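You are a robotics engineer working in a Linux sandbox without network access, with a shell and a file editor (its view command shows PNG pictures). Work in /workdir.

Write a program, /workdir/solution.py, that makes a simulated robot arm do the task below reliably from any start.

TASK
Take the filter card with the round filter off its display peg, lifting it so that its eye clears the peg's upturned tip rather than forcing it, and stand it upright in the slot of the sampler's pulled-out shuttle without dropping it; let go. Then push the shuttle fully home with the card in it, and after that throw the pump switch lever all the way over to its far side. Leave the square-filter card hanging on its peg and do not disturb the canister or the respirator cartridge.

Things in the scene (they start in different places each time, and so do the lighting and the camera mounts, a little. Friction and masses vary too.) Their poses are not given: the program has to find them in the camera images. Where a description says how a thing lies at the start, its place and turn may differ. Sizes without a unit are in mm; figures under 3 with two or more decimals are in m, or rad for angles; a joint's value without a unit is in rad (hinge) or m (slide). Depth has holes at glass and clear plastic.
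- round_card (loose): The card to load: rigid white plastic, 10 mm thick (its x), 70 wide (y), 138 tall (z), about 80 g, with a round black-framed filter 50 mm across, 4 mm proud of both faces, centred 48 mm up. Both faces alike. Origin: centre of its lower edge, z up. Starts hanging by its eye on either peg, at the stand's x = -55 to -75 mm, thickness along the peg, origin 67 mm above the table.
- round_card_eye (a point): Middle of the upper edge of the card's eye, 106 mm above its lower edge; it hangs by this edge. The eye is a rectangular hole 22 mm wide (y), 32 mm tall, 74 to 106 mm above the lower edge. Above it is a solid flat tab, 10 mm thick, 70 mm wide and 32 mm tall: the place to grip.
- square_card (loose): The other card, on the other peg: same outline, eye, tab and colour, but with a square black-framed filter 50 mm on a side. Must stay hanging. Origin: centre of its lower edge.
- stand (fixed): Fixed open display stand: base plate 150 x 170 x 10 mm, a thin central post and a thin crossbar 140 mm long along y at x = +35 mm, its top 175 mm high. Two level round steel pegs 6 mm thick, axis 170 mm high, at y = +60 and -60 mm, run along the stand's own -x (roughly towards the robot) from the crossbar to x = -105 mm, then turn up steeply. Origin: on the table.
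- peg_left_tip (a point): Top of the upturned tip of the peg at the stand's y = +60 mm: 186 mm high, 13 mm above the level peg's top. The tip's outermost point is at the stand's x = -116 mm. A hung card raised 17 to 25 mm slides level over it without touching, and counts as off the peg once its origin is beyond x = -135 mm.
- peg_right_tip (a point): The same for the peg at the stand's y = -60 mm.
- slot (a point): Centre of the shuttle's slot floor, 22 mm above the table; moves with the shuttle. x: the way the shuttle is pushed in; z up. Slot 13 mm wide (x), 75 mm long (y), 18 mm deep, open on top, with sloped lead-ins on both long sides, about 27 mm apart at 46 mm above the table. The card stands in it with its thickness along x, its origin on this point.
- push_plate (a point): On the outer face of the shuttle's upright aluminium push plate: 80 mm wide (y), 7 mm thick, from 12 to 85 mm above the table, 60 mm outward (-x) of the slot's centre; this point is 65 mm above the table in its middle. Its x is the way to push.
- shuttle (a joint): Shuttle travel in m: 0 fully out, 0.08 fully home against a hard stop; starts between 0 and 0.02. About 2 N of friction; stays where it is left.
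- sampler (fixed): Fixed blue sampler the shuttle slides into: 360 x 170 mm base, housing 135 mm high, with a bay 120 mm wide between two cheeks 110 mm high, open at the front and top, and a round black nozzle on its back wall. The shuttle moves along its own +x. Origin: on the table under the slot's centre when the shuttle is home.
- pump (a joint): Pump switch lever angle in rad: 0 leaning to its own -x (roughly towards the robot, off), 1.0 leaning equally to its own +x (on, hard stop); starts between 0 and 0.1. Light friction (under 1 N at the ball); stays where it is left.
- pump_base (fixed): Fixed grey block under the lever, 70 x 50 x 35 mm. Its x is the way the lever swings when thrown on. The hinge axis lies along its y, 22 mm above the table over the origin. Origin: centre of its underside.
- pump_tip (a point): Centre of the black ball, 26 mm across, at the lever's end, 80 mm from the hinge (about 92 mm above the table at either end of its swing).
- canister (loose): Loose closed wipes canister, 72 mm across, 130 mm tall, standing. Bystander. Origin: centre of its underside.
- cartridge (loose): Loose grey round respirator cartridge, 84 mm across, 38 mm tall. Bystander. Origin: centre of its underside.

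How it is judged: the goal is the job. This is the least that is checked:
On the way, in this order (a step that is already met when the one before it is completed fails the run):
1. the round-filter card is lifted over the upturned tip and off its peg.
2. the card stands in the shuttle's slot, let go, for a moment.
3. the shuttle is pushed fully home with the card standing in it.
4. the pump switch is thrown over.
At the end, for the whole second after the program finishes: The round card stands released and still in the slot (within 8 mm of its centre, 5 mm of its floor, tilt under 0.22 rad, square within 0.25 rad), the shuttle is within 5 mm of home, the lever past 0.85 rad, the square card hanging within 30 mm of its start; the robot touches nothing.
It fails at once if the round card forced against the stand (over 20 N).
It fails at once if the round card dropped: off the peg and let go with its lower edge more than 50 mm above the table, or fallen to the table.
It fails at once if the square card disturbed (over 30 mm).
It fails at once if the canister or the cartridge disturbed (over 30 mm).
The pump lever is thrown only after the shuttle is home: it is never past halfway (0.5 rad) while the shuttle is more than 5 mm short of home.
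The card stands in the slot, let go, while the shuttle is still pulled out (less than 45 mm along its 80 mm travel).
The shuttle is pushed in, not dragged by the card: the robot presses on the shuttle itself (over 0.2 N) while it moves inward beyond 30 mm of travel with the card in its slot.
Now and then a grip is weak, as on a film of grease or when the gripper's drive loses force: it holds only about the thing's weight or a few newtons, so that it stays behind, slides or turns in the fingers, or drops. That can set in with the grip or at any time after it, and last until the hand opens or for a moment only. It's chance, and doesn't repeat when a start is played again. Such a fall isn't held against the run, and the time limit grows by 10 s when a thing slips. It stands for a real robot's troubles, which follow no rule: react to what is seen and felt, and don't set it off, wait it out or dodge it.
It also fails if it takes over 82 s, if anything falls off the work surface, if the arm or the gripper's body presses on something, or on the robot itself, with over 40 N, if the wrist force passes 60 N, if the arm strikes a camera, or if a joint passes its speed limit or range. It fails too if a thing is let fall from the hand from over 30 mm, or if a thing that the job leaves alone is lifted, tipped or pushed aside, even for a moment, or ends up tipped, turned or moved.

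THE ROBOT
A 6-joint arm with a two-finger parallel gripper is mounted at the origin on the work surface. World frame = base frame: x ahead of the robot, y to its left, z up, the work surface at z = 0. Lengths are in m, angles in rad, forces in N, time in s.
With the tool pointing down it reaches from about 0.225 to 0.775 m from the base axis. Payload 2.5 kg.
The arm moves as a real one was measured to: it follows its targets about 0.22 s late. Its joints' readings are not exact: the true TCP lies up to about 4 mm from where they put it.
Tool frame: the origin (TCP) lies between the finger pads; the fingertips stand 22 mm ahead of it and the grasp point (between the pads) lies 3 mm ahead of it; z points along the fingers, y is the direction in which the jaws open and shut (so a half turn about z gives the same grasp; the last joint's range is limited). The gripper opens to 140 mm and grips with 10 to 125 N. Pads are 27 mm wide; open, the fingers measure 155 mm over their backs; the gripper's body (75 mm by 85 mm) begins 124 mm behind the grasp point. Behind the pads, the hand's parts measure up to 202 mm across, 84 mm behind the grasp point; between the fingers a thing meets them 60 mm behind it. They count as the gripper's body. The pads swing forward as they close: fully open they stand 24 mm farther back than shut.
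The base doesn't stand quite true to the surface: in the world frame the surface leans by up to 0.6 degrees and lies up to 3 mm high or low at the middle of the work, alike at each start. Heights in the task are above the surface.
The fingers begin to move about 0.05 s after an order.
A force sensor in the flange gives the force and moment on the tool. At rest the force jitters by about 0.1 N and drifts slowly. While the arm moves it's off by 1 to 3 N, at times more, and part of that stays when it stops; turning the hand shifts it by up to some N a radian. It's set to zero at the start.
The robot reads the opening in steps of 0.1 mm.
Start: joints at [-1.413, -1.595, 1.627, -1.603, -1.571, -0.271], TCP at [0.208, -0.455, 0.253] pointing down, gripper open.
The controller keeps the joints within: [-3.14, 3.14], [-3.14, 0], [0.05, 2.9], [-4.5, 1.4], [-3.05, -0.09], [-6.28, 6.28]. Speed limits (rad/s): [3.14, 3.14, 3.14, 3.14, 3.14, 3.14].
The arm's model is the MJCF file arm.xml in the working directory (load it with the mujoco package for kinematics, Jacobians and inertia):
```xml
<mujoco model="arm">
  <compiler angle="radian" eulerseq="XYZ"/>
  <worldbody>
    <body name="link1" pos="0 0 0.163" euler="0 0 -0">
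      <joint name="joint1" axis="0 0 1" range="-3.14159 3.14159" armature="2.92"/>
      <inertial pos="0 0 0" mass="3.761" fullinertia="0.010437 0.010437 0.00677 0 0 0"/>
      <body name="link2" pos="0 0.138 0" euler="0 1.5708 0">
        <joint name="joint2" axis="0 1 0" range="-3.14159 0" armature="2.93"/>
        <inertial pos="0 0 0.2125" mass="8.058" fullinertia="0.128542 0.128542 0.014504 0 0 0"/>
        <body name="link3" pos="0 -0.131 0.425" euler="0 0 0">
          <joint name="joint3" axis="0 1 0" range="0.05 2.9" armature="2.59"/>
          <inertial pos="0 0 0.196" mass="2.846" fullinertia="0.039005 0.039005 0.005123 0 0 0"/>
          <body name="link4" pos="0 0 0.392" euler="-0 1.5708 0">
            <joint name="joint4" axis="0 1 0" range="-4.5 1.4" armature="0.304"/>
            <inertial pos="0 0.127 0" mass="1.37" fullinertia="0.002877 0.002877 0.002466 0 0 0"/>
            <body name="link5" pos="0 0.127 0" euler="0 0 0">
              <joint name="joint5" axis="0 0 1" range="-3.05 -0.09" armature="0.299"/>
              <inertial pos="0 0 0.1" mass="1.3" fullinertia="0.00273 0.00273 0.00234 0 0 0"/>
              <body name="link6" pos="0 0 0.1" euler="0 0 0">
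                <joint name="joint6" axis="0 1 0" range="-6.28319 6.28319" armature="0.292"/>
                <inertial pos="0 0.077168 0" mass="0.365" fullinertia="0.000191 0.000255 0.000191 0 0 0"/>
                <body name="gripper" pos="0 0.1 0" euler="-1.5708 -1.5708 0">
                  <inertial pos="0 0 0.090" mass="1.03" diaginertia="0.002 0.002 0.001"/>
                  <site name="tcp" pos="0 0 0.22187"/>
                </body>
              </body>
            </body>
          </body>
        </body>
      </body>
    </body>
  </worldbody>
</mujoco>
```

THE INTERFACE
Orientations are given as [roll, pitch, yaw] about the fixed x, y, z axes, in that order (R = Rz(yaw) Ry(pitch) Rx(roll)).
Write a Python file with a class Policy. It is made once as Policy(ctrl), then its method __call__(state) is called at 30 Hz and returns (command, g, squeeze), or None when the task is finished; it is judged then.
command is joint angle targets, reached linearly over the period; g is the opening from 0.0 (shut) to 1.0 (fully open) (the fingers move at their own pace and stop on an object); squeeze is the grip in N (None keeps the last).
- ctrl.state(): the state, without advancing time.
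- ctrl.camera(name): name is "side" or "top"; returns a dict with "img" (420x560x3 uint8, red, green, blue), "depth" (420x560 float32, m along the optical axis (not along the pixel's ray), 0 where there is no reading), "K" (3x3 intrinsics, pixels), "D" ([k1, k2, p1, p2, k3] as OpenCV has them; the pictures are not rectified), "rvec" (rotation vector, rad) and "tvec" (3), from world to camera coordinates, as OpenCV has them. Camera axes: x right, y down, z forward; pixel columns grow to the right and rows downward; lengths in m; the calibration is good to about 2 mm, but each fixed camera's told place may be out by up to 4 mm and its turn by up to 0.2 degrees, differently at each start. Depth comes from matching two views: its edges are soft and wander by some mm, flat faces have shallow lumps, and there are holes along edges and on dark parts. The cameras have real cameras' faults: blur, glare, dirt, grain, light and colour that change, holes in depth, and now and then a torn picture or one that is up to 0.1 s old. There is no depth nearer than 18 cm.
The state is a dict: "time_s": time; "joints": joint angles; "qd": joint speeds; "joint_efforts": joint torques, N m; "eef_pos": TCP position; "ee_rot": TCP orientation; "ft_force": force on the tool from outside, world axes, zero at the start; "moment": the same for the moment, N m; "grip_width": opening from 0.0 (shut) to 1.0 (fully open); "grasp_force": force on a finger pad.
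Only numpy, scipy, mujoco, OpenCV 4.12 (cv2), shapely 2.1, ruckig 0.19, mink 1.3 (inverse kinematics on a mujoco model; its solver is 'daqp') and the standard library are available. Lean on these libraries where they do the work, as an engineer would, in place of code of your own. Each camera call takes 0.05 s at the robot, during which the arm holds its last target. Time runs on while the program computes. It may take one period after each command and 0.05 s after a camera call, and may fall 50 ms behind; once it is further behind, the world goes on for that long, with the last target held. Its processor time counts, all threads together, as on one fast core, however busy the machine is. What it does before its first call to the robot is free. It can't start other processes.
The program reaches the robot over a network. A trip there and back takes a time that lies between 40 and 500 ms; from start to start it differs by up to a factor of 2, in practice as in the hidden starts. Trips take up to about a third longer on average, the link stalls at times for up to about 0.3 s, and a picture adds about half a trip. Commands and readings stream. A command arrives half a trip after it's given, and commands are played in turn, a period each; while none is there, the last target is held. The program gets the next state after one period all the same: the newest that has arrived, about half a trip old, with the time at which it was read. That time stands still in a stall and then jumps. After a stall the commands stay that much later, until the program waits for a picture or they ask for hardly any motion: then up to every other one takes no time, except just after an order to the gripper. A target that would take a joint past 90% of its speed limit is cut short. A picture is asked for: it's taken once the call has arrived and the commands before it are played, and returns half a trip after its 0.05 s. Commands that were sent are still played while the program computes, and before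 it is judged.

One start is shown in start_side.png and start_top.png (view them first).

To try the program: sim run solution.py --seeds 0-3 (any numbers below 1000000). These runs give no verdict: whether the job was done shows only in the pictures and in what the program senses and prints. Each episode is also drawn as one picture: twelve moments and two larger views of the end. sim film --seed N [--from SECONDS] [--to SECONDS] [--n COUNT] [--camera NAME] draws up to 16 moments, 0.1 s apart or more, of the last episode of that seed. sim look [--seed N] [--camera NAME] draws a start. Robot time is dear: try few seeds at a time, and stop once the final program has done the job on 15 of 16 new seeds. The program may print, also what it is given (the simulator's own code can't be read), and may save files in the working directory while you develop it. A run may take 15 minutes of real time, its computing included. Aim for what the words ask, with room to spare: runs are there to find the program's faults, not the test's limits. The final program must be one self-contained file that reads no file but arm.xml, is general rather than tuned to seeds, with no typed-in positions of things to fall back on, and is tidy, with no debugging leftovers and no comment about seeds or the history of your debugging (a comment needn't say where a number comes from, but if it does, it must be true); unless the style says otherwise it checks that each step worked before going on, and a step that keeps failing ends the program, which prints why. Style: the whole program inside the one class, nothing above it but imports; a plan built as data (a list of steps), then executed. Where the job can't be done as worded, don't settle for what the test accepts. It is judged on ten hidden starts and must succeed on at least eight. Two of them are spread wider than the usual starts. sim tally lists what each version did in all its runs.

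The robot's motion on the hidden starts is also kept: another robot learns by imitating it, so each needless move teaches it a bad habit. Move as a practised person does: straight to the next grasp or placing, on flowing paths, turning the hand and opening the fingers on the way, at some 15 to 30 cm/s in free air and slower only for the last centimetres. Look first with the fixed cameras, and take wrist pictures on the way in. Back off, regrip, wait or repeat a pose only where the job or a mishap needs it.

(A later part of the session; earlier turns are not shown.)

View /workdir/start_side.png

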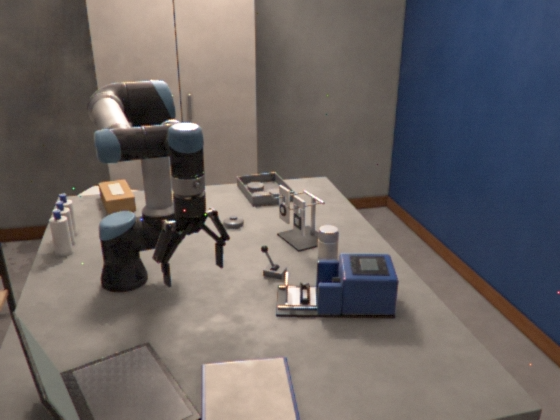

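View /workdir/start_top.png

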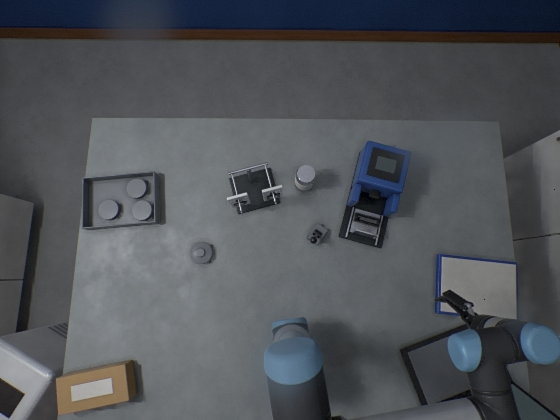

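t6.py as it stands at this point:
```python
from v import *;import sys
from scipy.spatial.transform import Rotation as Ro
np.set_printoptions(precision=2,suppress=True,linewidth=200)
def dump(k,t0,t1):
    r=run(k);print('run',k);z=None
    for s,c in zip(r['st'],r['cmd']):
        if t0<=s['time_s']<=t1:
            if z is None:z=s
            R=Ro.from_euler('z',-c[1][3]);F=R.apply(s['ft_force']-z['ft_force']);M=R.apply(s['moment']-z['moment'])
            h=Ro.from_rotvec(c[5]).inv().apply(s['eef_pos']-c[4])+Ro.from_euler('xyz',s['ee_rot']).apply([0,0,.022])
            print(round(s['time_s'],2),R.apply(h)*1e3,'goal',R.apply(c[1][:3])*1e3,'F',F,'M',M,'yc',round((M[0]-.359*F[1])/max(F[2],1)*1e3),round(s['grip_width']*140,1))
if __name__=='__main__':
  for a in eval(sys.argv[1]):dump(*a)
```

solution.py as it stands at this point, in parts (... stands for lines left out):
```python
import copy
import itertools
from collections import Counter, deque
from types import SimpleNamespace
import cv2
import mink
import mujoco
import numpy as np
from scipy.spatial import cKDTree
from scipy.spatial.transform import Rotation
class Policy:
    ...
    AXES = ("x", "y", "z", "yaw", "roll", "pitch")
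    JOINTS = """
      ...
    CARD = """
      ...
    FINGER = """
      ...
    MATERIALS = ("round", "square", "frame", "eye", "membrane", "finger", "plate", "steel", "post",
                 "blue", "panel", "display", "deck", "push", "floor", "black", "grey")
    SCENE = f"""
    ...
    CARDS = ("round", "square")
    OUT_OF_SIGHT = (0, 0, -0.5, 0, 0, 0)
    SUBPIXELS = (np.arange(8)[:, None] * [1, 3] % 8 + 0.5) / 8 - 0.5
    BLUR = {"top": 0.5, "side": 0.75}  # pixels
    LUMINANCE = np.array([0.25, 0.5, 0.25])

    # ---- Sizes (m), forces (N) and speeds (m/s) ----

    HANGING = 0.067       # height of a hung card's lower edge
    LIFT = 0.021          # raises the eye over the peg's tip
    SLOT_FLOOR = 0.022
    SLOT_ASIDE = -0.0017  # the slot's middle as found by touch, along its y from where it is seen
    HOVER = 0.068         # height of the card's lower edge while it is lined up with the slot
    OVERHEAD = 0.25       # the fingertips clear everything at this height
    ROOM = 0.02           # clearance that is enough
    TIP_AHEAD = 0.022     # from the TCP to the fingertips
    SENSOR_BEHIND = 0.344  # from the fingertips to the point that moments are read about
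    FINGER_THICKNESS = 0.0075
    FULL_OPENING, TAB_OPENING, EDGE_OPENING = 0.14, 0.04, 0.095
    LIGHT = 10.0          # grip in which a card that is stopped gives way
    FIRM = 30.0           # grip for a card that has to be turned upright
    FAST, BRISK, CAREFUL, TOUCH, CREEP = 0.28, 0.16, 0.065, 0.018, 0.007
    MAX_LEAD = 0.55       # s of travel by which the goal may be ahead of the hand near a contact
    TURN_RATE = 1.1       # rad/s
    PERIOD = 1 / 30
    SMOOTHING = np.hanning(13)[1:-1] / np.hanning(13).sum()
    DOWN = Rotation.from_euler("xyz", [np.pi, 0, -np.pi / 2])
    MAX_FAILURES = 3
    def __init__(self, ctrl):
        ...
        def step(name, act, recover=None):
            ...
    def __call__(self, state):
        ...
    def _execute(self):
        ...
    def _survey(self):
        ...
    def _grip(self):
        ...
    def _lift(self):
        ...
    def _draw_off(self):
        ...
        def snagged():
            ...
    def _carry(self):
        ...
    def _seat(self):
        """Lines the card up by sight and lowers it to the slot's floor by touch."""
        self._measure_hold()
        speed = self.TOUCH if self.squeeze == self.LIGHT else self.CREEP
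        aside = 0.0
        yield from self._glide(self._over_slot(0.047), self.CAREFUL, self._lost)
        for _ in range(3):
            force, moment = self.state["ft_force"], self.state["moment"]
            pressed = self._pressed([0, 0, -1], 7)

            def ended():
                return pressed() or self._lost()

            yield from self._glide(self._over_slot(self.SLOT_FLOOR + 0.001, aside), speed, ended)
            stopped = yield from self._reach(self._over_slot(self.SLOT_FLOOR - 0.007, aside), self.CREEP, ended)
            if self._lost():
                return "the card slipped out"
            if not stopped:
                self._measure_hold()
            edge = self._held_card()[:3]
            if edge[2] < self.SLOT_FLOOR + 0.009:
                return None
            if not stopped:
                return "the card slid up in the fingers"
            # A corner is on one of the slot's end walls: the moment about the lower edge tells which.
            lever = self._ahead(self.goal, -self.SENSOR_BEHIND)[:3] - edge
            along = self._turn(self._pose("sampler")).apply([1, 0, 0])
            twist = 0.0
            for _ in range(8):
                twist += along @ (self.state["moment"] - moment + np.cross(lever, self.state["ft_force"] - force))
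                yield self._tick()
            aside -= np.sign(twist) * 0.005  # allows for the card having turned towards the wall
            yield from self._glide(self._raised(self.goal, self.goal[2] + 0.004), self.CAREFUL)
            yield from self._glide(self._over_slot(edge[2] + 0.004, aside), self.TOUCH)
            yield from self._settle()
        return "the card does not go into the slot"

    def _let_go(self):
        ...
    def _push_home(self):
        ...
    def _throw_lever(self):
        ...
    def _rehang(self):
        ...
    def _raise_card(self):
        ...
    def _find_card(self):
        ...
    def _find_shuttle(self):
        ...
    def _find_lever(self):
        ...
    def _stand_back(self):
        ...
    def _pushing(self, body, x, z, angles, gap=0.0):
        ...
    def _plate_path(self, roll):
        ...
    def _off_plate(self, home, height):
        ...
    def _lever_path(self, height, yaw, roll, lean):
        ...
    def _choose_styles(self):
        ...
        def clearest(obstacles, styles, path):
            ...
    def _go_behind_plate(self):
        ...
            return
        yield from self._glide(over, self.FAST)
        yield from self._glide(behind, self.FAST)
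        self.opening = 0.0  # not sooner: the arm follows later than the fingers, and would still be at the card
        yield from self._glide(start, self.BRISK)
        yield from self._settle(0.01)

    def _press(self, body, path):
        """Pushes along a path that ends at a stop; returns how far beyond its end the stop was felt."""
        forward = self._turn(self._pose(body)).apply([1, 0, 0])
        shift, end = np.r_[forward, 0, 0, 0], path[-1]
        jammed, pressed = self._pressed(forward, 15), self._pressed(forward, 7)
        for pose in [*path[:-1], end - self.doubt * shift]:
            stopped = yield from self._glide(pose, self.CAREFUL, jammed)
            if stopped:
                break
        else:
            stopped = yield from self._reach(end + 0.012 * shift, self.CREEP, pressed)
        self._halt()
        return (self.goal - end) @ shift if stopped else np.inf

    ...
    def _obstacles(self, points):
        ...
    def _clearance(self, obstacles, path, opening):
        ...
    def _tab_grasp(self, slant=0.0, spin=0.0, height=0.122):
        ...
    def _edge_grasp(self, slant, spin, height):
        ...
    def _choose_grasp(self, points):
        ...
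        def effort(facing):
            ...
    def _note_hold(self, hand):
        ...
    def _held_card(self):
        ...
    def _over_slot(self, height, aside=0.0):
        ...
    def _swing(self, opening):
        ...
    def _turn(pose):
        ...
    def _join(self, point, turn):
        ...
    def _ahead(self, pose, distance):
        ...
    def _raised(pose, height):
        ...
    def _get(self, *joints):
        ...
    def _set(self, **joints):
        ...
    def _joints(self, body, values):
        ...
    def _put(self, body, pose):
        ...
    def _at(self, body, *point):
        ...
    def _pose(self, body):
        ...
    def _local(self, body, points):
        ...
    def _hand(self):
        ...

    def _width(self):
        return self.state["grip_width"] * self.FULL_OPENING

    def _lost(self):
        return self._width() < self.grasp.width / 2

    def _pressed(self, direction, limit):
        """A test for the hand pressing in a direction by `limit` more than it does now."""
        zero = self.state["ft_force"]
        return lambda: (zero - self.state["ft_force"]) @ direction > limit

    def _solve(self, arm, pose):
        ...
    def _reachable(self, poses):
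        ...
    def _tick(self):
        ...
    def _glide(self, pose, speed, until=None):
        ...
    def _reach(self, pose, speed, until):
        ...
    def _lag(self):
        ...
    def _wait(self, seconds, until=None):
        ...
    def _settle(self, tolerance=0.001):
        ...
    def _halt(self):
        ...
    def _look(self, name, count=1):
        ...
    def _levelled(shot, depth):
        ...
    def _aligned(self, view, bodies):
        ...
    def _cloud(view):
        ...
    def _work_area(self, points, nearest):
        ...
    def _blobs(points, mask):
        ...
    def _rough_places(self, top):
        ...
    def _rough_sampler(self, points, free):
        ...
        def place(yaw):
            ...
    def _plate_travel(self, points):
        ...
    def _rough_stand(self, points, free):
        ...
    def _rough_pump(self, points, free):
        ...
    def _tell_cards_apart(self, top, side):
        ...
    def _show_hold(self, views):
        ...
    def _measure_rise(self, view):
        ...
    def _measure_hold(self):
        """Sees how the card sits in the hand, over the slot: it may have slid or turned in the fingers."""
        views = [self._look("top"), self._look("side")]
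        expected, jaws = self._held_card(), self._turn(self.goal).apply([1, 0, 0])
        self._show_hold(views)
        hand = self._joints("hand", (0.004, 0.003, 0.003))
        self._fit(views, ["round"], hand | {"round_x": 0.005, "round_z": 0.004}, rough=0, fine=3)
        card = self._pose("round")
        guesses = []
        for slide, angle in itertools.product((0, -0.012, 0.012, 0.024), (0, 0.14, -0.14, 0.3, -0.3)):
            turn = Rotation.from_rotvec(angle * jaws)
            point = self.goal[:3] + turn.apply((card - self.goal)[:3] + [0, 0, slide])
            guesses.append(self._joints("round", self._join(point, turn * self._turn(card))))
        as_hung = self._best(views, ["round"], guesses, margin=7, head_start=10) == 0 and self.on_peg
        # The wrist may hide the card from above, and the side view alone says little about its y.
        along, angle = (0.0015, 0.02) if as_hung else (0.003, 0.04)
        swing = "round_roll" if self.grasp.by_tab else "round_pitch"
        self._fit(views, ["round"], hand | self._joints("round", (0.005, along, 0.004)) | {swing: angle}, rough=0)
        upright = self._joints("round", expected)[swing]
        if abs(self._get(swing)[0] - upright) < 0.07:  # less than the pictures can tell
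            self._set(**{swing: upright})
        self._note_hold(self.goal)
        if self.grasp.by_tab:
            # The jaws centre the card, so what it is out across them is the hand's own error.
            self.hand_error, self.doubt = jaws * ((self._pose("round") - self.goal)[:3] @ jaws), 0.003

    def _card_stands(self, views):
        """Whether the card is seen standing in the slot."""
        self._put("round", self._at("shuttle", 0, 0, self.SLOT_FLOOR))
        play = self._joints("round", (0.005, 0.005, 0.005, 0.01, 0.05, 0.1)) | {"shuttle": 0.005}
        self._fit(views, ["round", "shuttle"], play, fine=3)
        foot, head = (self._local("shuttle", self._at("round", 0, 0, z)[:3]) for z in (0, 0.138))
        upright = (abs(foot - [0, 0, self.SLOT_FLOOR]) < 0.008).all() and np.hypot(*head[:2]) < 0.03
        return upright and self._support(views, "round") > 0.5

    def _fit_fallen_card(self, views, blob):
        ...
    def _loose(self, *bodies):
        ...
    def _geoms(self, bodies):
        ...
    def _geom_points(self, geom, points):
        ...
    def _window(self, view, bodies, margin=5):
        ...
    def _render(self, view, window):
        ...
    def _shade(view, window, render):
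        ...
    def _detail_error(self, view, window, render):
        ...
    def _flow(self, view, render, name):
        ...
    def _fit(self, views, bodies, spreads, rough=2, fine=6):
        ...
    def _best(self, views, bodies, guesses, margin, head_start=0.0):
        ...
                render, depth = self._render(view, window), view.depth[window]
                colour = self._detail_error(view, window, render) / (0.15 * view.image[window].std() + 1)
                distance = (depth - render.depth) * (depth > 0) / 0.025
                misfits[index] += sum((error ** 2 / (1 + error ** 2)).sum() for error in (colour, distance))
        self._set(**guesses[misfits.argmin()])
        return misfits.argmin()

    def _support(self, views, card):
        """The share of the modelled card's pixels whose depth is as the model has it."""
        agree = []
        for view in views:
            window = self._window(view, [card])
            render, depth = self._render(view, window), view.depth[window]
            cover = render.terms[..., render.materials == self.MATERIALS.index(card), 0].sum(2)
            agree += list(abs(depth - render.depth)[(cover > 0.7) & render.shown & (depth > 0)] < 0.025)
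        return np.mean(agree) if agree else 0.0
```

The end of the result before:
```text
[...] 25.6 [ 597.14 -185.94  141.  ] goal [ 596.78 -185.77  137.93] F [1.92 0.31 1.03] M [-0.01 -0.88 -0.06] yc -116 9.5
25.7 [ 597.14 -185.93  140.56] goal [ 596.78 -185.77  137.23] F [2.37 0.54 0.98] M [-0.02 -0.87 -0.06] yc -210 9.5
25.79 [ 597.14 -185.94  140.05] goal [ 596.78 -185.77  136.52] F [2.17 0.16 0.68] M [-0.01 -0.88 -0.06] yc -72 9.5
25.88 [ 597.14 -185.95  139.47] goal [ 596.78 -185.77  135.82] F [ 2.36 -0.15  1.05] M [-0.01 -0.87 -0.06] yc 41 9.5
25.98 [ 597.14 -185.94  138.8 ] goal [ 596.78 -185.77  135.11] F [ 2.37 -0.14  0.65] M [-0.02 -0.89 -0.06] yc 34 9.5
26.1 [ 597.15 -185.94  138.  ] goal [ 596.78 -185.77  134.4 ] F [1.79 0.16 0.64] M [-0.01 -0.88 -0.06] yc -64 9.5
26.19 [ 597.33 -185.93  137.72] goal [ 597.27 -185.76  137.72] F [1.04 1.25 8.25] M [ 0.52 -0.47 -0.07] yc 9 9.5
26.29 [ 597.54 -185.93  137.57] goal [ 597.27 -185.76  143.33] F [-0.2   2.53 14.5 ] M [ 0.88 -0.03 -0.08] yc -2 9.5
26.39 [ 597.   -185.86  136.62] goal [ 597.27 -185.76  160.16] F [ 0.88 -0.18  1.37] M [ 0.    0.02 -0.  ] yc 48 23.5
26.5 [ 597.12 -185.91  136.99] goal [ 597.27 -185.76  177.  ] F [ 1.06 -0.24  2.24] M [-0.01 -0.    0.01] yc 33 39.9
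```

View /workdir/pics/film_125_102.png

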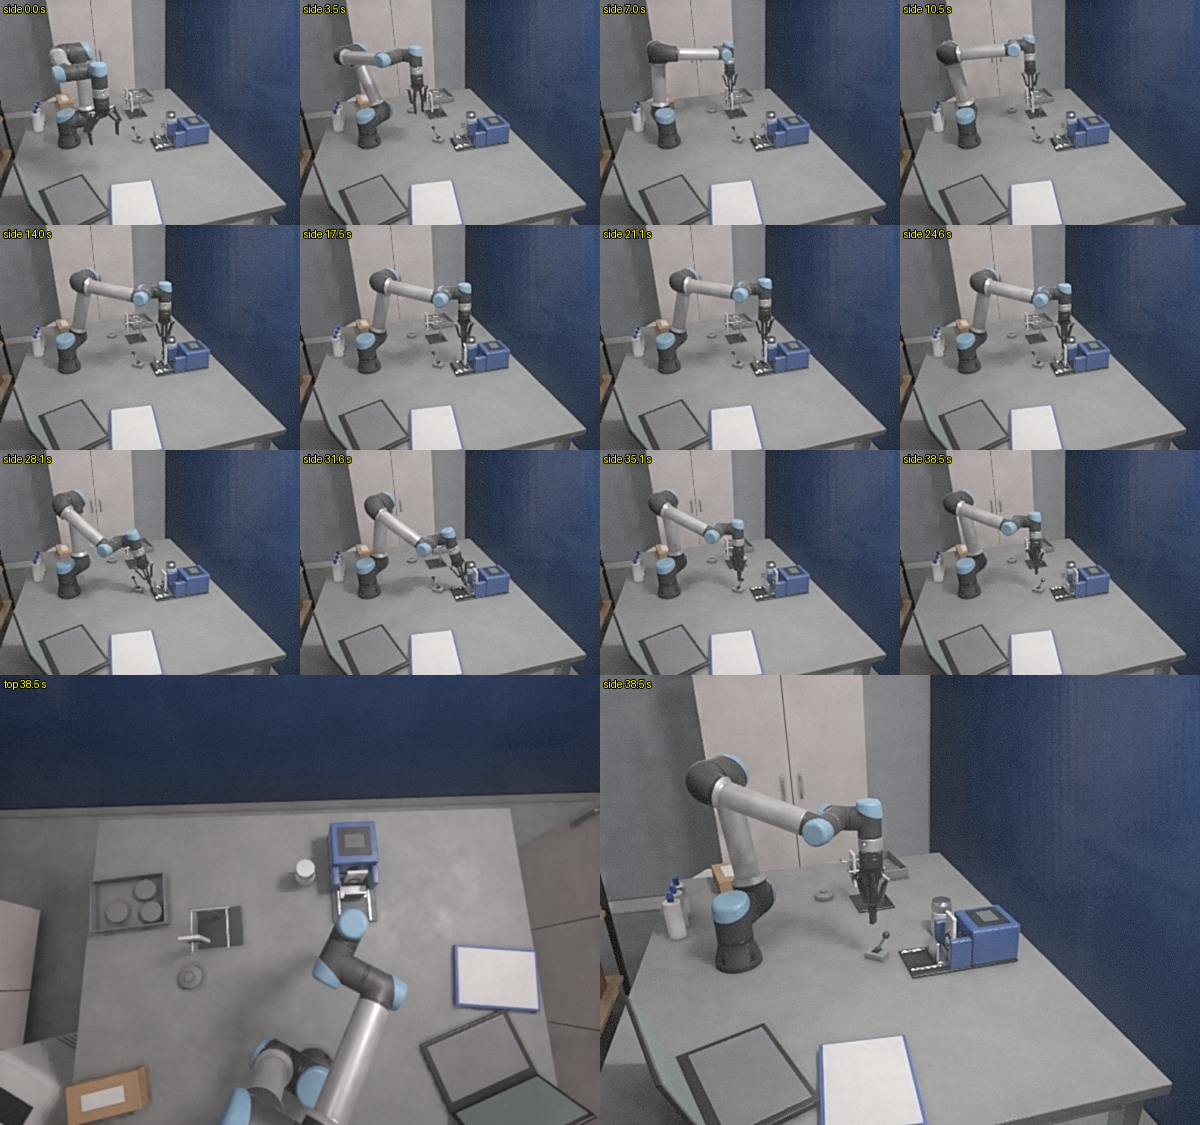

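```bash
cd /workdir && ls -t *.py | head -20; grep -l _measure_hold *.py; cat v.py; cat t11.py 2>/dev/null; cat probe.txt
```

```text
dev.py
t7.py
solution.py
t16.py
t15.py
grab.py
t14.py
t13.py
t12.py
ed.py
t11.py
t10.py
t9.py
t8.py
t6.py
t5.py
per.py
v.py
v1.py
t4.py
dev.py
solution.py
t11.py
t13.py
t14.py
import pickle,cv2,numpy as np
def load(k): return pickle.load(open(f'data/g{k}.pkl','rb'))
def cloud(c,depth=None):
    d=c['depth'] if depth is None else depth
    v,u=np.mgrid[:420,:560]
    n=cv2.undistortPoints(np.stack([u,v],-1).reshape(-1,1,2).astype(np.float64),c['K'],c['D']).reshape(420,560,2)
    P=np.dstack([n*d[...,None],d]); R=cv2.Rodrigues(c['rvec'])[0]
    return (P-c['tvec'])@R
def avg(g,n):
    D=np.stack([x['depth'] for x in g[n]]); m=(D>0).sum(0); d=D.sum(0)/np.maximum(m,1)
    c=dict(g[n][0]); c['depth']=d; c['img']=np.mean([x['img'] for x in g[n]],0); return c
def plane(P,ok):
    s=ok&(P[...,0]>.25)&(P[...,0]<.8)&(abs(P[...,1])<.5)&(abs(P[...,2])<.025)
    Q=P[s];A=np.c_[Q[:,0]-.5,Q[:,1],np.ones(len(Q))];k=np.ones(len(Q),bool)
    for t in(.01,.006,.005,.005):
        w=np.linalg.lstsq(A[k],Q[k,2],rcond=None)[0];r=Q[:,2]-A@w;k=abs(r)<t
    return w,r[k].std()
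def run(k):
    f=open(f'runs/r{k:03d}.pkl','rb');o=dict(pic=[],st=[],cmd=[])
    while 1:
        try:r=pickle.load(f)
        except Exception:break
        if r[0]=='pic':o['pic'].append((r[1],len(o['st']),r[2]))
        elif r[0]=='st':o['st'].append(r[1])
        else:o['cmd'].append(r[1:])
    return o
def trace(k,t0=0,t1=99,name='F'):
    r=run(k);S=[s for s in r['st'] if t0<=s['time_s']<=t1];t=np.array([s['time_s'] for s in S])
    rows=[('F',np.array([s['ft_force'] for s in S]),15),('M',np.array([s['moment'] for s in S]),1.5),('pos',np.array([s['eef_pos'] for s in S])-[.4,0,0],.4),('w/g',np.array([[s['grip_width']*140,s['grasp_force'],0] for s in S]),40)]
    W=1800;o=[]
    for n,Y,sc in rows:
        im=np.full((280,W,3),255,np.uint8);X=(t-t[0])/(t[-1]-t[0])*W
        for f in(-2/3,-1/3,0,1/3,2/3): y=int(140-f*140);cv2.line(im,(0,y),(W,y),(210,)*3);cv2.putText(im,f'{n} {f*sc:.2f}',(2,y),0,.4,0)
        for s in range(int(t[0])+1,int(t[-1])+1):x=int((s-t[0])/(t[-1]-t[0])*W);cv2.line(im,(x,0),(x,280),(220,)*3);cv2.putText(im,str(s),(x,275),0,.4,0)
        for j,c in enumerate([(0,0,255),(0,160,0),(255,0,0)]):cv2.polylines(im,[np.c_[X,140-Y[:,j]/sc*140].astype(np.int32)],False,c,1,cv2.LINE_AA)
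        o.append(im)
    cv2.imwrite(f'pics/{name}.png',np.vstack(o))
def sheet(ks,groups,name='P',z=4):
    rows=[]
    for k in ks:
      r=run(k);ids=sorted({i for n,i,c in r['pic']})
      for cam in('side','top'):
        row=[]
        for gi in groups:
            im=np.zeros((110,90,3),np.uint8)
            L=[c for n,i,c in r['pic'] if gi<len(ids) and i==ids[gi] and n==cam]
            if L:
                c=L[0];p=r['st'][ids[gi]-1]['eef_pos']-[0,0,.05]
                u,v=cv2.projectPoints(p[None],c['rvec'],c['tvec'],c['K'],c['D'])[0].ravel()
                im=cv2.getRectSubPix(np.mean([x['img'] for x in L],0).astype(np.uint8),(90,110),(round(u),round(v)))[...,::-1]
            row.append(im)
        rows.append(np.hstack(row))
    cv2.imwrite(f'pics/{name}.png',cv2.resize(np.vstack([np.hstack(rows[i:i+2]) for i in range(0,len(rows),2)]),None,fx=z,fy=z,interpolation=cv2.INTER_CUBIC))
from t1 import Fake,np,time
from v import run
from solution import Policy
from scipy.spatial.transform import Rotation as Ro
import sys
def replay(k):
    r=run(k);ids=sorted({i for n,i,c in r['pic']})
    def feed(i): return Fake({'st':r['st'][ids[i]-1],**{n:[c for m,j,c in r['pic'] if m==n and j==ids[i]] for n in('top','side')}})
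    p=Policy(feed(0));p(p.state);return r,ids,feed,p
if __name__=='__main__':
  for k,truth in eval(sys.argv[1]):
    r,ids,feed,p=replay(k)
    p._note_hold(p.grasp.pose);hold=p.hold
    g=[c[1] for c in r['cmd'] if c[6]=='seat'][-1];p.goal=h=r['cmd'][ids[2]-2][1]
    zc=min(c[1][2] for c in r['cmd'] if c[6]=='let go') if 0 else g[2]
    for dz,roll in((0,0),(.012,0),(-.015,0),(0,.08),(0,-.18),(.006,.3))[:int(sys.argv[2])]:
        p.ctrl=feed(2);R=Ro.from_euler('x',roll);p.hold=(R.apply(hold[0]+[0,0,dz]),R*hold[1]);p.goal=h;t=time.process_time()
        p._measure_hold();t=time.process_time()-t;p.goal=g;c=p._held_card();e=p._local('shuttle',c[:3])*1e3
        print(k,dz,roll,'err y %.1f z %.1f'%(e[1]-truth,e[2]-22),'roll %.1f'%np.degrees(c[4]),'best',p.misfits.argmin(),'%.0f'%(p.misfits[1:].min()-p.misfits[0]),'t %.2f'%t)
class Policy(Logged):
    def _let_go(s):
        g = s.goal + [0,0,.005,0,0,0]; yield from s._glide(g, .03); yield from s._settle()
        y = s._turn(s._pose('sampler')).apply([0,1,0]); x = s._turn(s._pose('sampler')).apply([1,0,0]); out = []; m = s.state['moment']
        for sg in (1,-1):
            yield from s._reach(g + np.r_[y*sg*.007,0,0,0], .006, lambda: -(s.state['moment']-m)@x*sg > .2)
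            out.append((s.goal-g)[:3]@y*1e3)
        print('  walls', np.array(out), 'card y off centre %.1f' % -np.mean(out))
        yield from s._glide(g - [0,0,.003,0,0,0] + np.r_[y*np.mean(out)/1e3,0,0,0], .02); yield from s._settle()
        return (yield from super()._let_go())
```

```bash
cd /workdir && cat t13.py; echo ----; cat t14.py; ls runs
```

```text
from t11 import *
for k,truth in [(5,1.9),(6,.4),(3,3.6),(4,1.9),(7,3.4),(10,1.8),(8,.5),(9,1.7),(11,3.6),(12,2.7),(13,1.4),(14,4.2),(20,None),(22,None),(23,None),(24,None)]:
    r,ids,feed,p=replay(k);p._note_hold(p.grasp.pose)
    p.goal=r['cmd'][ids[1]-2][1];p.ctrl=feed(1);v=p._look('side');v.camera=p.stand_camera;rise=p._measure_rise(v);m=p.misfits
    p.goal=r['cmd'][ids[2]-2][1];a=p._held_card();p.ctrl=feed(2);t=time.process_time();p._measure_hold();t=time.process_time()-t
    e=p._local('shuttle',p._held_card()[:3])*1e3-[0,0,68]
    print(k,'rise %.0f'%(rise*1e3),'%.0f'%(m[-1]-m[0]),'hold',e,'yerr',truth and round(e[1]+1-truth,1),'roll %.1f'%np.degrees(p._held_card()[4]),'best',p.misfits.argmin(),'t %.2f'%t)
----
from t11 import *
import cv2
rows=[]
for k in eval(sys.argv[1]):
    r,ids,feed,p=replay(k);p._note_hold(p.grasp.pose)
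    print(k,'stand',p._pose('stand')[[0,1,3]],'pump',p._pose('pump')[[0,1,3]],'sampler',p._pose('sampler')[[0,1,3]],'pump in stand',p._local('stand',p._pose('pump')[:3])*1e3)
    p.goal=r['cmd'][ids[2]-2][1];p.ctrl=feed(2)
    of,ob=p._fit,p._best
    def st(n): print('  ',n,p._local('shuttle',p._pose('round')[:3])*1e3-[0,0,68],np.degrees(p._get('round_roll')),(p._pose('hand')-p.goal)[:3]*1e3)
    p._fit=lambda *a,**k:(of(*a,**k),st('fit'));p._best=lambda *a,**k:(ob(*a,**k),st('best'))
    p._measure_hold();row=[]
    for v in(p._look('top'),p._look('side')):
        w=p._window(v,['round'],8);R=p._render(v,w)
        for a in(v.image[w],p._shade(v,w,R)*(.5+.5*R.shown[...,None])):
            c=np.zeros((70,55,3),np.uint8);a=np.clip(a,0,255)[:70,:55];c[:a.shape[0],:a.shape[1]]=a[...,::-1];row.append(c)
    row.append(cv2.resize(p.first_view.image[120:290,200:420].astype(np.uint8)[...,::-1],(90,70),interpolation=cv2.INTER_AREA))
    rows.append(np.hstack(row))
cv2.imwrite('pics/T.png',cv2.resize(np.vstack(rows),None,fx=6.3,fy=6.3,interpolation=cv2.INTER_CUBIC))
r000.pkl
r001.pkl
r002.pkl
r003.pkl
r004.pkl
r005.pkl
r006.pkl
r007.pkl
r008.pkl
r009.pkl
r010.pkl
r011.pkl
r012.pkl
r013.pkl
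r014.pkl
r015.pkl
r016.pkl
r017.pkl
r018.pkl
r019.pkl
r020.pkl
r021.pkl
r022.pkl
r023.pkl
r024.pkl
r025.pkl
r026.pkl
r027.pkl
r028.pkl
```

```bash
cd /workdir && cat > t17.py <<'E'
from t11 import *
np.set_printoptions(precision=1,suppress=True)
out=[]
for k,truth in [(5,1.9),(6,.4),(3,3.6),(4,1.9),(7,3.4),(10,1.8),(8,.5),(9,1.7),(11,3.6),(12,2.7),(13,1.4),(14,4.2),(27,-.5),(28,None),(25,None),(26,None),(20,None),(22,None),(23,None),(24,None)]:
  try:
    r,ids,feed,p=replay(k);p._note_hold(p.grasp.pose)
    g=[c[1] for c in r['cmd'] if c[6]=='seat'][-1];h=r['cmd'][ids[2]-2][1]
    p.goal=g;e0=p._local('shuttle',p._held_card()[:3])*1e3
    p.goal=h;p.ctrl=feed(2);p._measure_hold();hs=(p._local('shuttle',p._pose('hand')[:3])-p._local('shuttle',h[:3]))*1e3
    sh=[]
    for n in('top','side'):
        v=p._look(n);w=p._window(v,['round']);R=p._render(v,w);c=R.terms[...,R.materials==0,0].sum(2);sh.append((c*R.shown).sum());sh.append(c.sum())
    p.goal=g;e=p._local('shuttle',p._held_card()[:3])*1e3
    print(k,'blind %.1f vis %.1f'%(e0[1]-(truth or 0),e[1]-(truth or 0)),truth,'hand',hs,'px',np.array(sh))
    if truth is not None: out.append((e0[1]-truth,e[1]-truth))
  except Exception as x: print(k,x)
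out=np.array(out);print(out.mean(0),out.std(0),out.mean(1).std())
E
python t17.py
```

```text
5 blind -1.2 vis -1.1 1.9 hand [ 3.9  8.5 -0.2] px [ 46.5 111.2 305.6 305.6]
6 blind 1.1 vis -0.7 0.4 hand [-1.5  4.4 -1.2] px [ 75.6 142.2 207.2 207.2]
3 blind -4.3 vis -2.9 3.6 hand [ 2.3  4.9 -2.5] px [ 81.5  99.5 341.  341. ]
4 blind -2.1 vis -2.3 1.9 hand [0.8 2.2 1.8] px [ 82.6 138.4 207.5 207.5]
7 blind -5.3 vis -4.0 3.4 hand [-4.1  4.  -2. ] px [ 40.  102.9 305.4 305.4]
10 blind -2.8 vis -2.4 1.8 hand [-2.6 11.5 -6.4] px [ 29.1 112.  165.9 165.9]
8 blind -0.5 vis -0.7 0.5 hand [-1.3 -1.   5.1] px [ 28.   94.1 214.1 214.1]
9 blind -2.5 vis -1.8 1.7 hand [-4.1 -3.2  4.6] px [ 57.7 102.5 318.6 318.6]
11 blind -5.3 vis -4.0 3.6 hand [-0.2  1.8 -2. ] px [ 84.8 121.  179.9 179.9]
12 blind -4.8 vis -3.3 2.7 hand [1.1 4.3 1.8] px [ 57.2 142.1 190.6 190.6]
13 blind -2.6 vis -2.2 1.4 hand [-1.4 12.8 -1.3] px [ 38.7 128.5 186.  186. ]
14 blind -6.6 vis -5.2 4.2 hand [-2.9  1.   7. ] px [ 71.9  90.  239.5 239.5]
27 blind -0.3 vis 3.1 -0.5 hand [6.9 4.1 0.7] px [  0.  122.4 299.1 299.1]
28 blind -2.0 vis -1.7 None hand [-5.5  7.5  5.8] px [  0.8 115.6 165.8 165.8]
25 blind -3.4 vis -1.3 None hand [6.7 2.6 0.2] px [  0.  123.  300.4 300.5]
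26 blind -0.7 vis 0.5 None hand [-5.3  8.3  5.7] px [  1.5 117.1 164.6 164.6]
20 blind -0.3 vis -0.8 None hand [0.6 6.3 0.7] px [ 68.5 133.8 208.9 208.9]
22 blind -222.7 vis -225.4 None hand [-5.9  2.7  3.1] px [ 84.9 114.7 242.  242. ]
23 blind -6.5 vis -3.7 None hand [-1.8  5.1  2.7] px [ 61.3 100.  275.5 275.5]
24 blind 0.0 vis 1.7 None hand [0.6 4.7 0.5] px [ 80.7 100.9 206.6 206.6]
[-2.9 -2.1] [2.2 2. ] 2.0081611839219127
```

```bash
cd /workdir && python t6.py "[(27,16.3,16.8)]" | cut -c1-170; cat ed.py
```

```text
run 27
16.33 [ 596.53 -185.15  158.25] goal [ 596.5  -185.    150.33] F [0. 0. 0.] M [0. 0. 0.] yc 0 9.5
16.36 [ 596.53 -185.15  157.96] goal [ 596.5  -185.    149.72] F [ 0.26 -0.15 -0.34] M [ 0. -0.  0.] yc 59 9.5
16.41 [ 596.53 -185.14  157.31] goal [ 596.5  -185.    149.11] F [ 0.84 -0.1  -0.53] M [ 0.   -0.01 -0.  ] yc 38 9.5
16.43 [ 596.52 -185.14  156.95] goal [ 596.5 -185.   148.5] F [ 1.05 -0.43 -0.97] M [ 0.02 -0.06 -0.01] yc 171 9.5
16.47 [ 596.59 -185.15  156.5 ] goal [ 596.5 -185.   147.9] F [ 1.41 -0.24  0.61] M [ 0.04 -0.31 -0.02] yc 123 9.5
16.5 [ 596.7  -185.17  156.06] goal [ 596.5  -185.    147.29] F [ 1.98 -0.05  1.19] M [ 0.06 -0.5  -0.02] yc 62 9.5
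16.53 [ 596.81 -185.19  155.62] goal [ 596.5  -185.    146.68] F [1.92 0.47 2.14] M [ 0.09 -0.72 -0.03] yc -35 9.5
16.57 [ 596.95 -185.24  155.08] goal [ 596.5  -185.    146.07] F [ 2.94 -0.14  6.29] M [-0.02 -0.73 -0.03] yc 4 9.5
16.6 [ 597.04 -185.32  154.83] goal [ 596.98 -185.16  154.82] F [ 2.69 -0.3   7.29] M [ 0.03 -0.58 -0.02] yc 18 9.5
16.64 [ 596.95 -185.27  154.04] goal [ 596.98 -185.16  154.82] F [ 2.59  0.4  -0.22] M [ 0.05 -0.93 -0.06] yc -94 9.5
16.67 [ 596.91 -185.21  153.48] goal [ 596.98 -185.16  154.82] F [ 3.11 -0.4  -0.48] M [-0.03 -0.92 -0.05] yc 110 9.5
16.7 [ 596.86 -185.18  152.8 ] goal [ 596.98 -185.16  154.82] F [3.07 0.07 0.05] M [-0.   -0.92 -0.05] yc -26 9.5
16.73 [ 596.86 -185.17  152.19] goal [ 596.98 -185.16  154.82] F [3.31 0.07 0.14] M [-0.01 -0.92 -0.05] yc -41 9.5
16.77 [ 596.82 -185.13  151.73] goal [ 596.98 -185.16  154.82] F [ 3.04 -0.18 -0.93] M [-0.04 -0.89 -0.05] yc 21 9.5
16.8 [ 596.78 -185.09  151.8 ] goal [ 596.98 -185.16  154.82] F [ 2.86 -0.41 -2.09] M [ 0.01 -0.87 -0.05] yc 153 9.5
s=open('solution.py').read()
def rep(a,b):
    global s
    assert s.count(a)==1,(s.count(a),a)
    s=s.replace(a,b)
def between(a,b,new):
    global s
    i=s.index(a);j=s.index(b,i);s=s[:i]+new+s[j:]
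def save(): open('solution.py','w').write(s)
```

```bash
cd /workdir && cat > e.py <<'E'
from ed import *
import ed
rep("SLOT_ASIDE = -0.0017","SLOT_ASIDE = -0.0021")
rep("""        for _ in range(3):
            force, moment = self.state["ft_force"], self.state["moment"]
            pressed = self._pressed([0, 0, -1], 7)
""","""        for _ in range(4):
            force, moment = self.state["ft_force"], self.state["moment"]
            pressed, resting = self._pressed([0, 0, -1], 9), self._pressed([0, 0, -1], 4)
""")
rep("""            # A corner is on one of the slot's end walls: the moment about the lower edge tells which.
""","""            # A corner may be on one of the slot's end walls: the moment about the lower edge tells which.
""")
rep("""            aside -= np.sign(twist)""","""            if not resting():  # it was only a bump on a lead-in
                continue
            aside -= np.sign(twist)""")
rep("""        # The wrist may hide the card from above, and the side view alone says little about its y.
        along, angle = (0.0015, 0.02) if as_hung else (0.003, 0.04)
""","""        along, angle = (0.0015, 0.02) if as_hung else (0.003, 0.04)
        if as_hung and len(self._agreement(views[0], "round")) < 3:
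            along = 0.0001  # the wrist hides the card from above, and the side view says little about its y
""")
rep("""        return upright and self._support(views, "round") > 0.5
""","""        agreement = np.concatenate([self._agreement(view, "round") for view in views])
        return upright and agreement.sum() > len(agreement) / 2
""")
i=ed.s.index("    def _support(")
ed.s=ed.s[:i]+'''    def _agreement(self, view, card):
        """For each pixel in which the modelled card should show, whether its depth is as the model has it."""
        window = self._window(view, [card])
        render, depth = self._render(view, window), view.depth[window]
        cover = render.terms[..., render.materials == self.MATERIALS.index(card), 0].sum(2)
        return abs(depth - render.depth)[(cover > 0.7) & render.shown & (depth > 0)] < 0.025
'''
save()
E
python e.py
python - <<'E'
s=open('/workdir/logger.txt').read()
i=s.index("    def _support");j=s.index("    def _press")
s=s[:i]+"""    def _agreement(s, v, c):
        r = super()._agreement(v, c); print('  agree', v.name, r.sum(), len(r)); return r
"""+s[j:]
open('/workdir/logger.txt','w').write(s)
E
sed -i "s/'px',np.array(sh))/'px',np.array(sh),len(p._agreement(p._look('top'),'round')))/" t17.py; python t17.py
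```

```text
5 blind -1.2 vis -1.1 1.9 hand [ 3.9  8.5 -0.2] px [ 46.5 111.2 305.6 305.6] 8
6 blind 1.1 vis -0.7 0.4 hand [-1.5  4.4 -1.2] px [ 75.6 142.2 207.2 207.2] 46
3 blind -4.3 vis -2.9 3.6 hand [ 2.3  4.9 -2.5] px [ 81.5  99.5 341.  341. ] 63
4 blind -2.1 vis -2.3 1.9 hand [0.8 2.2 1.8] px [ 82.6 138.4 207.5 207.5] 48
7 blind -5.3 vis -4.0 3.4 hand [-4.1  4.  -2. ] px [ 40.  102.9 305.4 305.4] 6
10 blind -2.8 vis -2.7 1.8 hand [-2.6 11.4 -6.4] px [ 28.3 111.8 165.7 165.7] 0
8 blind -0.5 vis -0.6 0.5 hand [-1.3 -1.   5.2] px [ 28.   93.9 213.7 213.7] 0
9 blind -2.5 vis -1.8 1.7 hand [-4.1 -3.2  4.6] px [ 57.7 102.5 318.6 318.6] 29
11 blind -5.3 vis -4.0 3.6 hand [-0.2  1.8 -2. ] px [ 84.8 121.  179.9 179.9] 56
12 blind -4.8 vis -3.3 2.7 hand [1.1 4.3 1.8] px [ 57.2 142.1 190.6 190.6] 23
13 blind -2.6 vis -3.4 1.4 hand [-1.4 12.8 -1.2] px [ 35.4 128.4 186.5 186.5] 2
14 blind -6.6 vis -5.2 4.2 hand [-2.9  1.   7. ] px [ 71.9  90.  239.5 239.5] 50
27 blind -0.3 vis -0.3 -0.5 hand [7.  3.8 1. ] px [  0.  124.1 303.9 303.9] 0
28 blind -2.0 vis -1.8 None hand [-5.5  7.4  5.7] px [  0.8 115.8 165.5 165.5] 0
25 blind -3.4 vis -3.4 None hand [6.8 2.5 0.7] px [  0.  124.6 303.4 303.5] 0
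26 blind -0.7 vis -0.6 None hand [-5.3  8.2  5.7] px [  0.7 116.6 164.6 164.6] 0
20 blind -0.3 vis -0.8 None hand [0.6 6.3 0.7] px [ 68.5 133.8 208.9 208.9] 38
22 blind -222.7 vis -225.4 None hand [-5.9  2.7  3.1] px [ 84.9 114.7 242.  242. ] 61
23 blind -6.5 vis -3.7 None hand [-1.8  5.1  2.7] px [ 61.3 100.  275.5 275.5] 37
24 blind 0.0 vis 1.7 None hand [0.6 4.7 0.5] px [ 80.7 100.9 206.6 206.6] 65
[-2.9 -2.5] [2.2 1.4] 1.798269468148714
```

View /workdir/pics/film_125_103.png

```bash
cd /workdir && cat inject.txt; . ./inj.sh; inj carry 0.6 0.3 13
```

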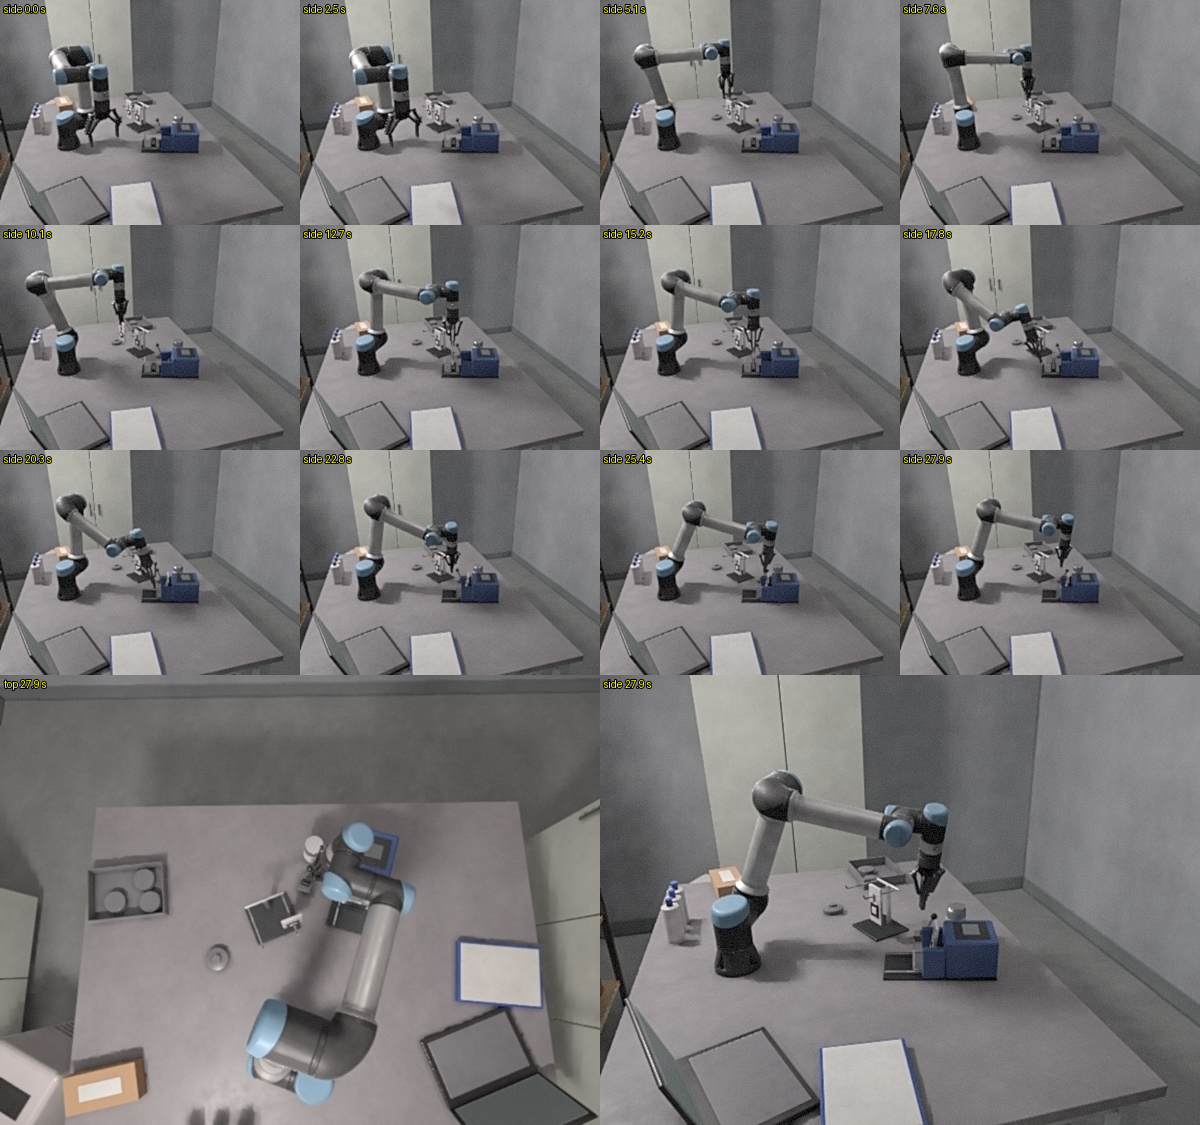

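```text
class Policy(Logged):
    def __call__(s, st):
        r = super().__call__(st)
        if r is None: return r
        if not hasattr(s, 'n'): s.n = 0
        if s.now == STEP or 0 < s.n:
            s.n += 1
            if T0 * 30 <= s.n < (T0 + DUR) * 30: r = (r[0], 0.014 / 0.14, r[2])
        return r
    def _choose_grasp(s, pts):
        g = super()._choose_grasp(pts); c = s._pose('round')
        print('  card', c[:3]*1e3, np.degrees(c[3:]), 'grasp', g and (s.grasp.pose[:3]*1e3, np.degrees(s.grasp.pose[3:]), s.grasp.by_tab, np.degrees(s._over_slot(.05)[3:]))); return g
seed 13: stopped at 19.23 s: the force at the wrist passed 60 N (19.23 s, 1.77 s of it while the program computed)
  peaks (forces smoothed over 0.04 s; joint_speed as a share of its limit): {'wrist_N': 60.41, 'joint_speed': 0.29}
    run 29
    1.9 survey peak 0 w 140.0 ev -0.57 shuttle [1.6] origin [-2.5 -1.1  2.6]
    6.4 grip peak 4 w 9.4 
    7.6 lift peak 4 w 9.4 rise 21
    9.6 draw off peak 4 w 9.4 
    10.7 carry peak 5 w 0.7 
    10.7 s: 'carry' failed: the card slipped out
      agree top 5 104
      agree side 8 130
      card [607.4  81.5   9.4] [ 95.8  -0.  -90.8] grasp (array([616.8, -11.9,   3.8]), array([ 5.8, 13.4, -0. ]), False, array([ 80.3, -77.3,  -0. ]))
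seed 13 drawn, picture: /workdir/pics/film_126_13.png
1 run
```

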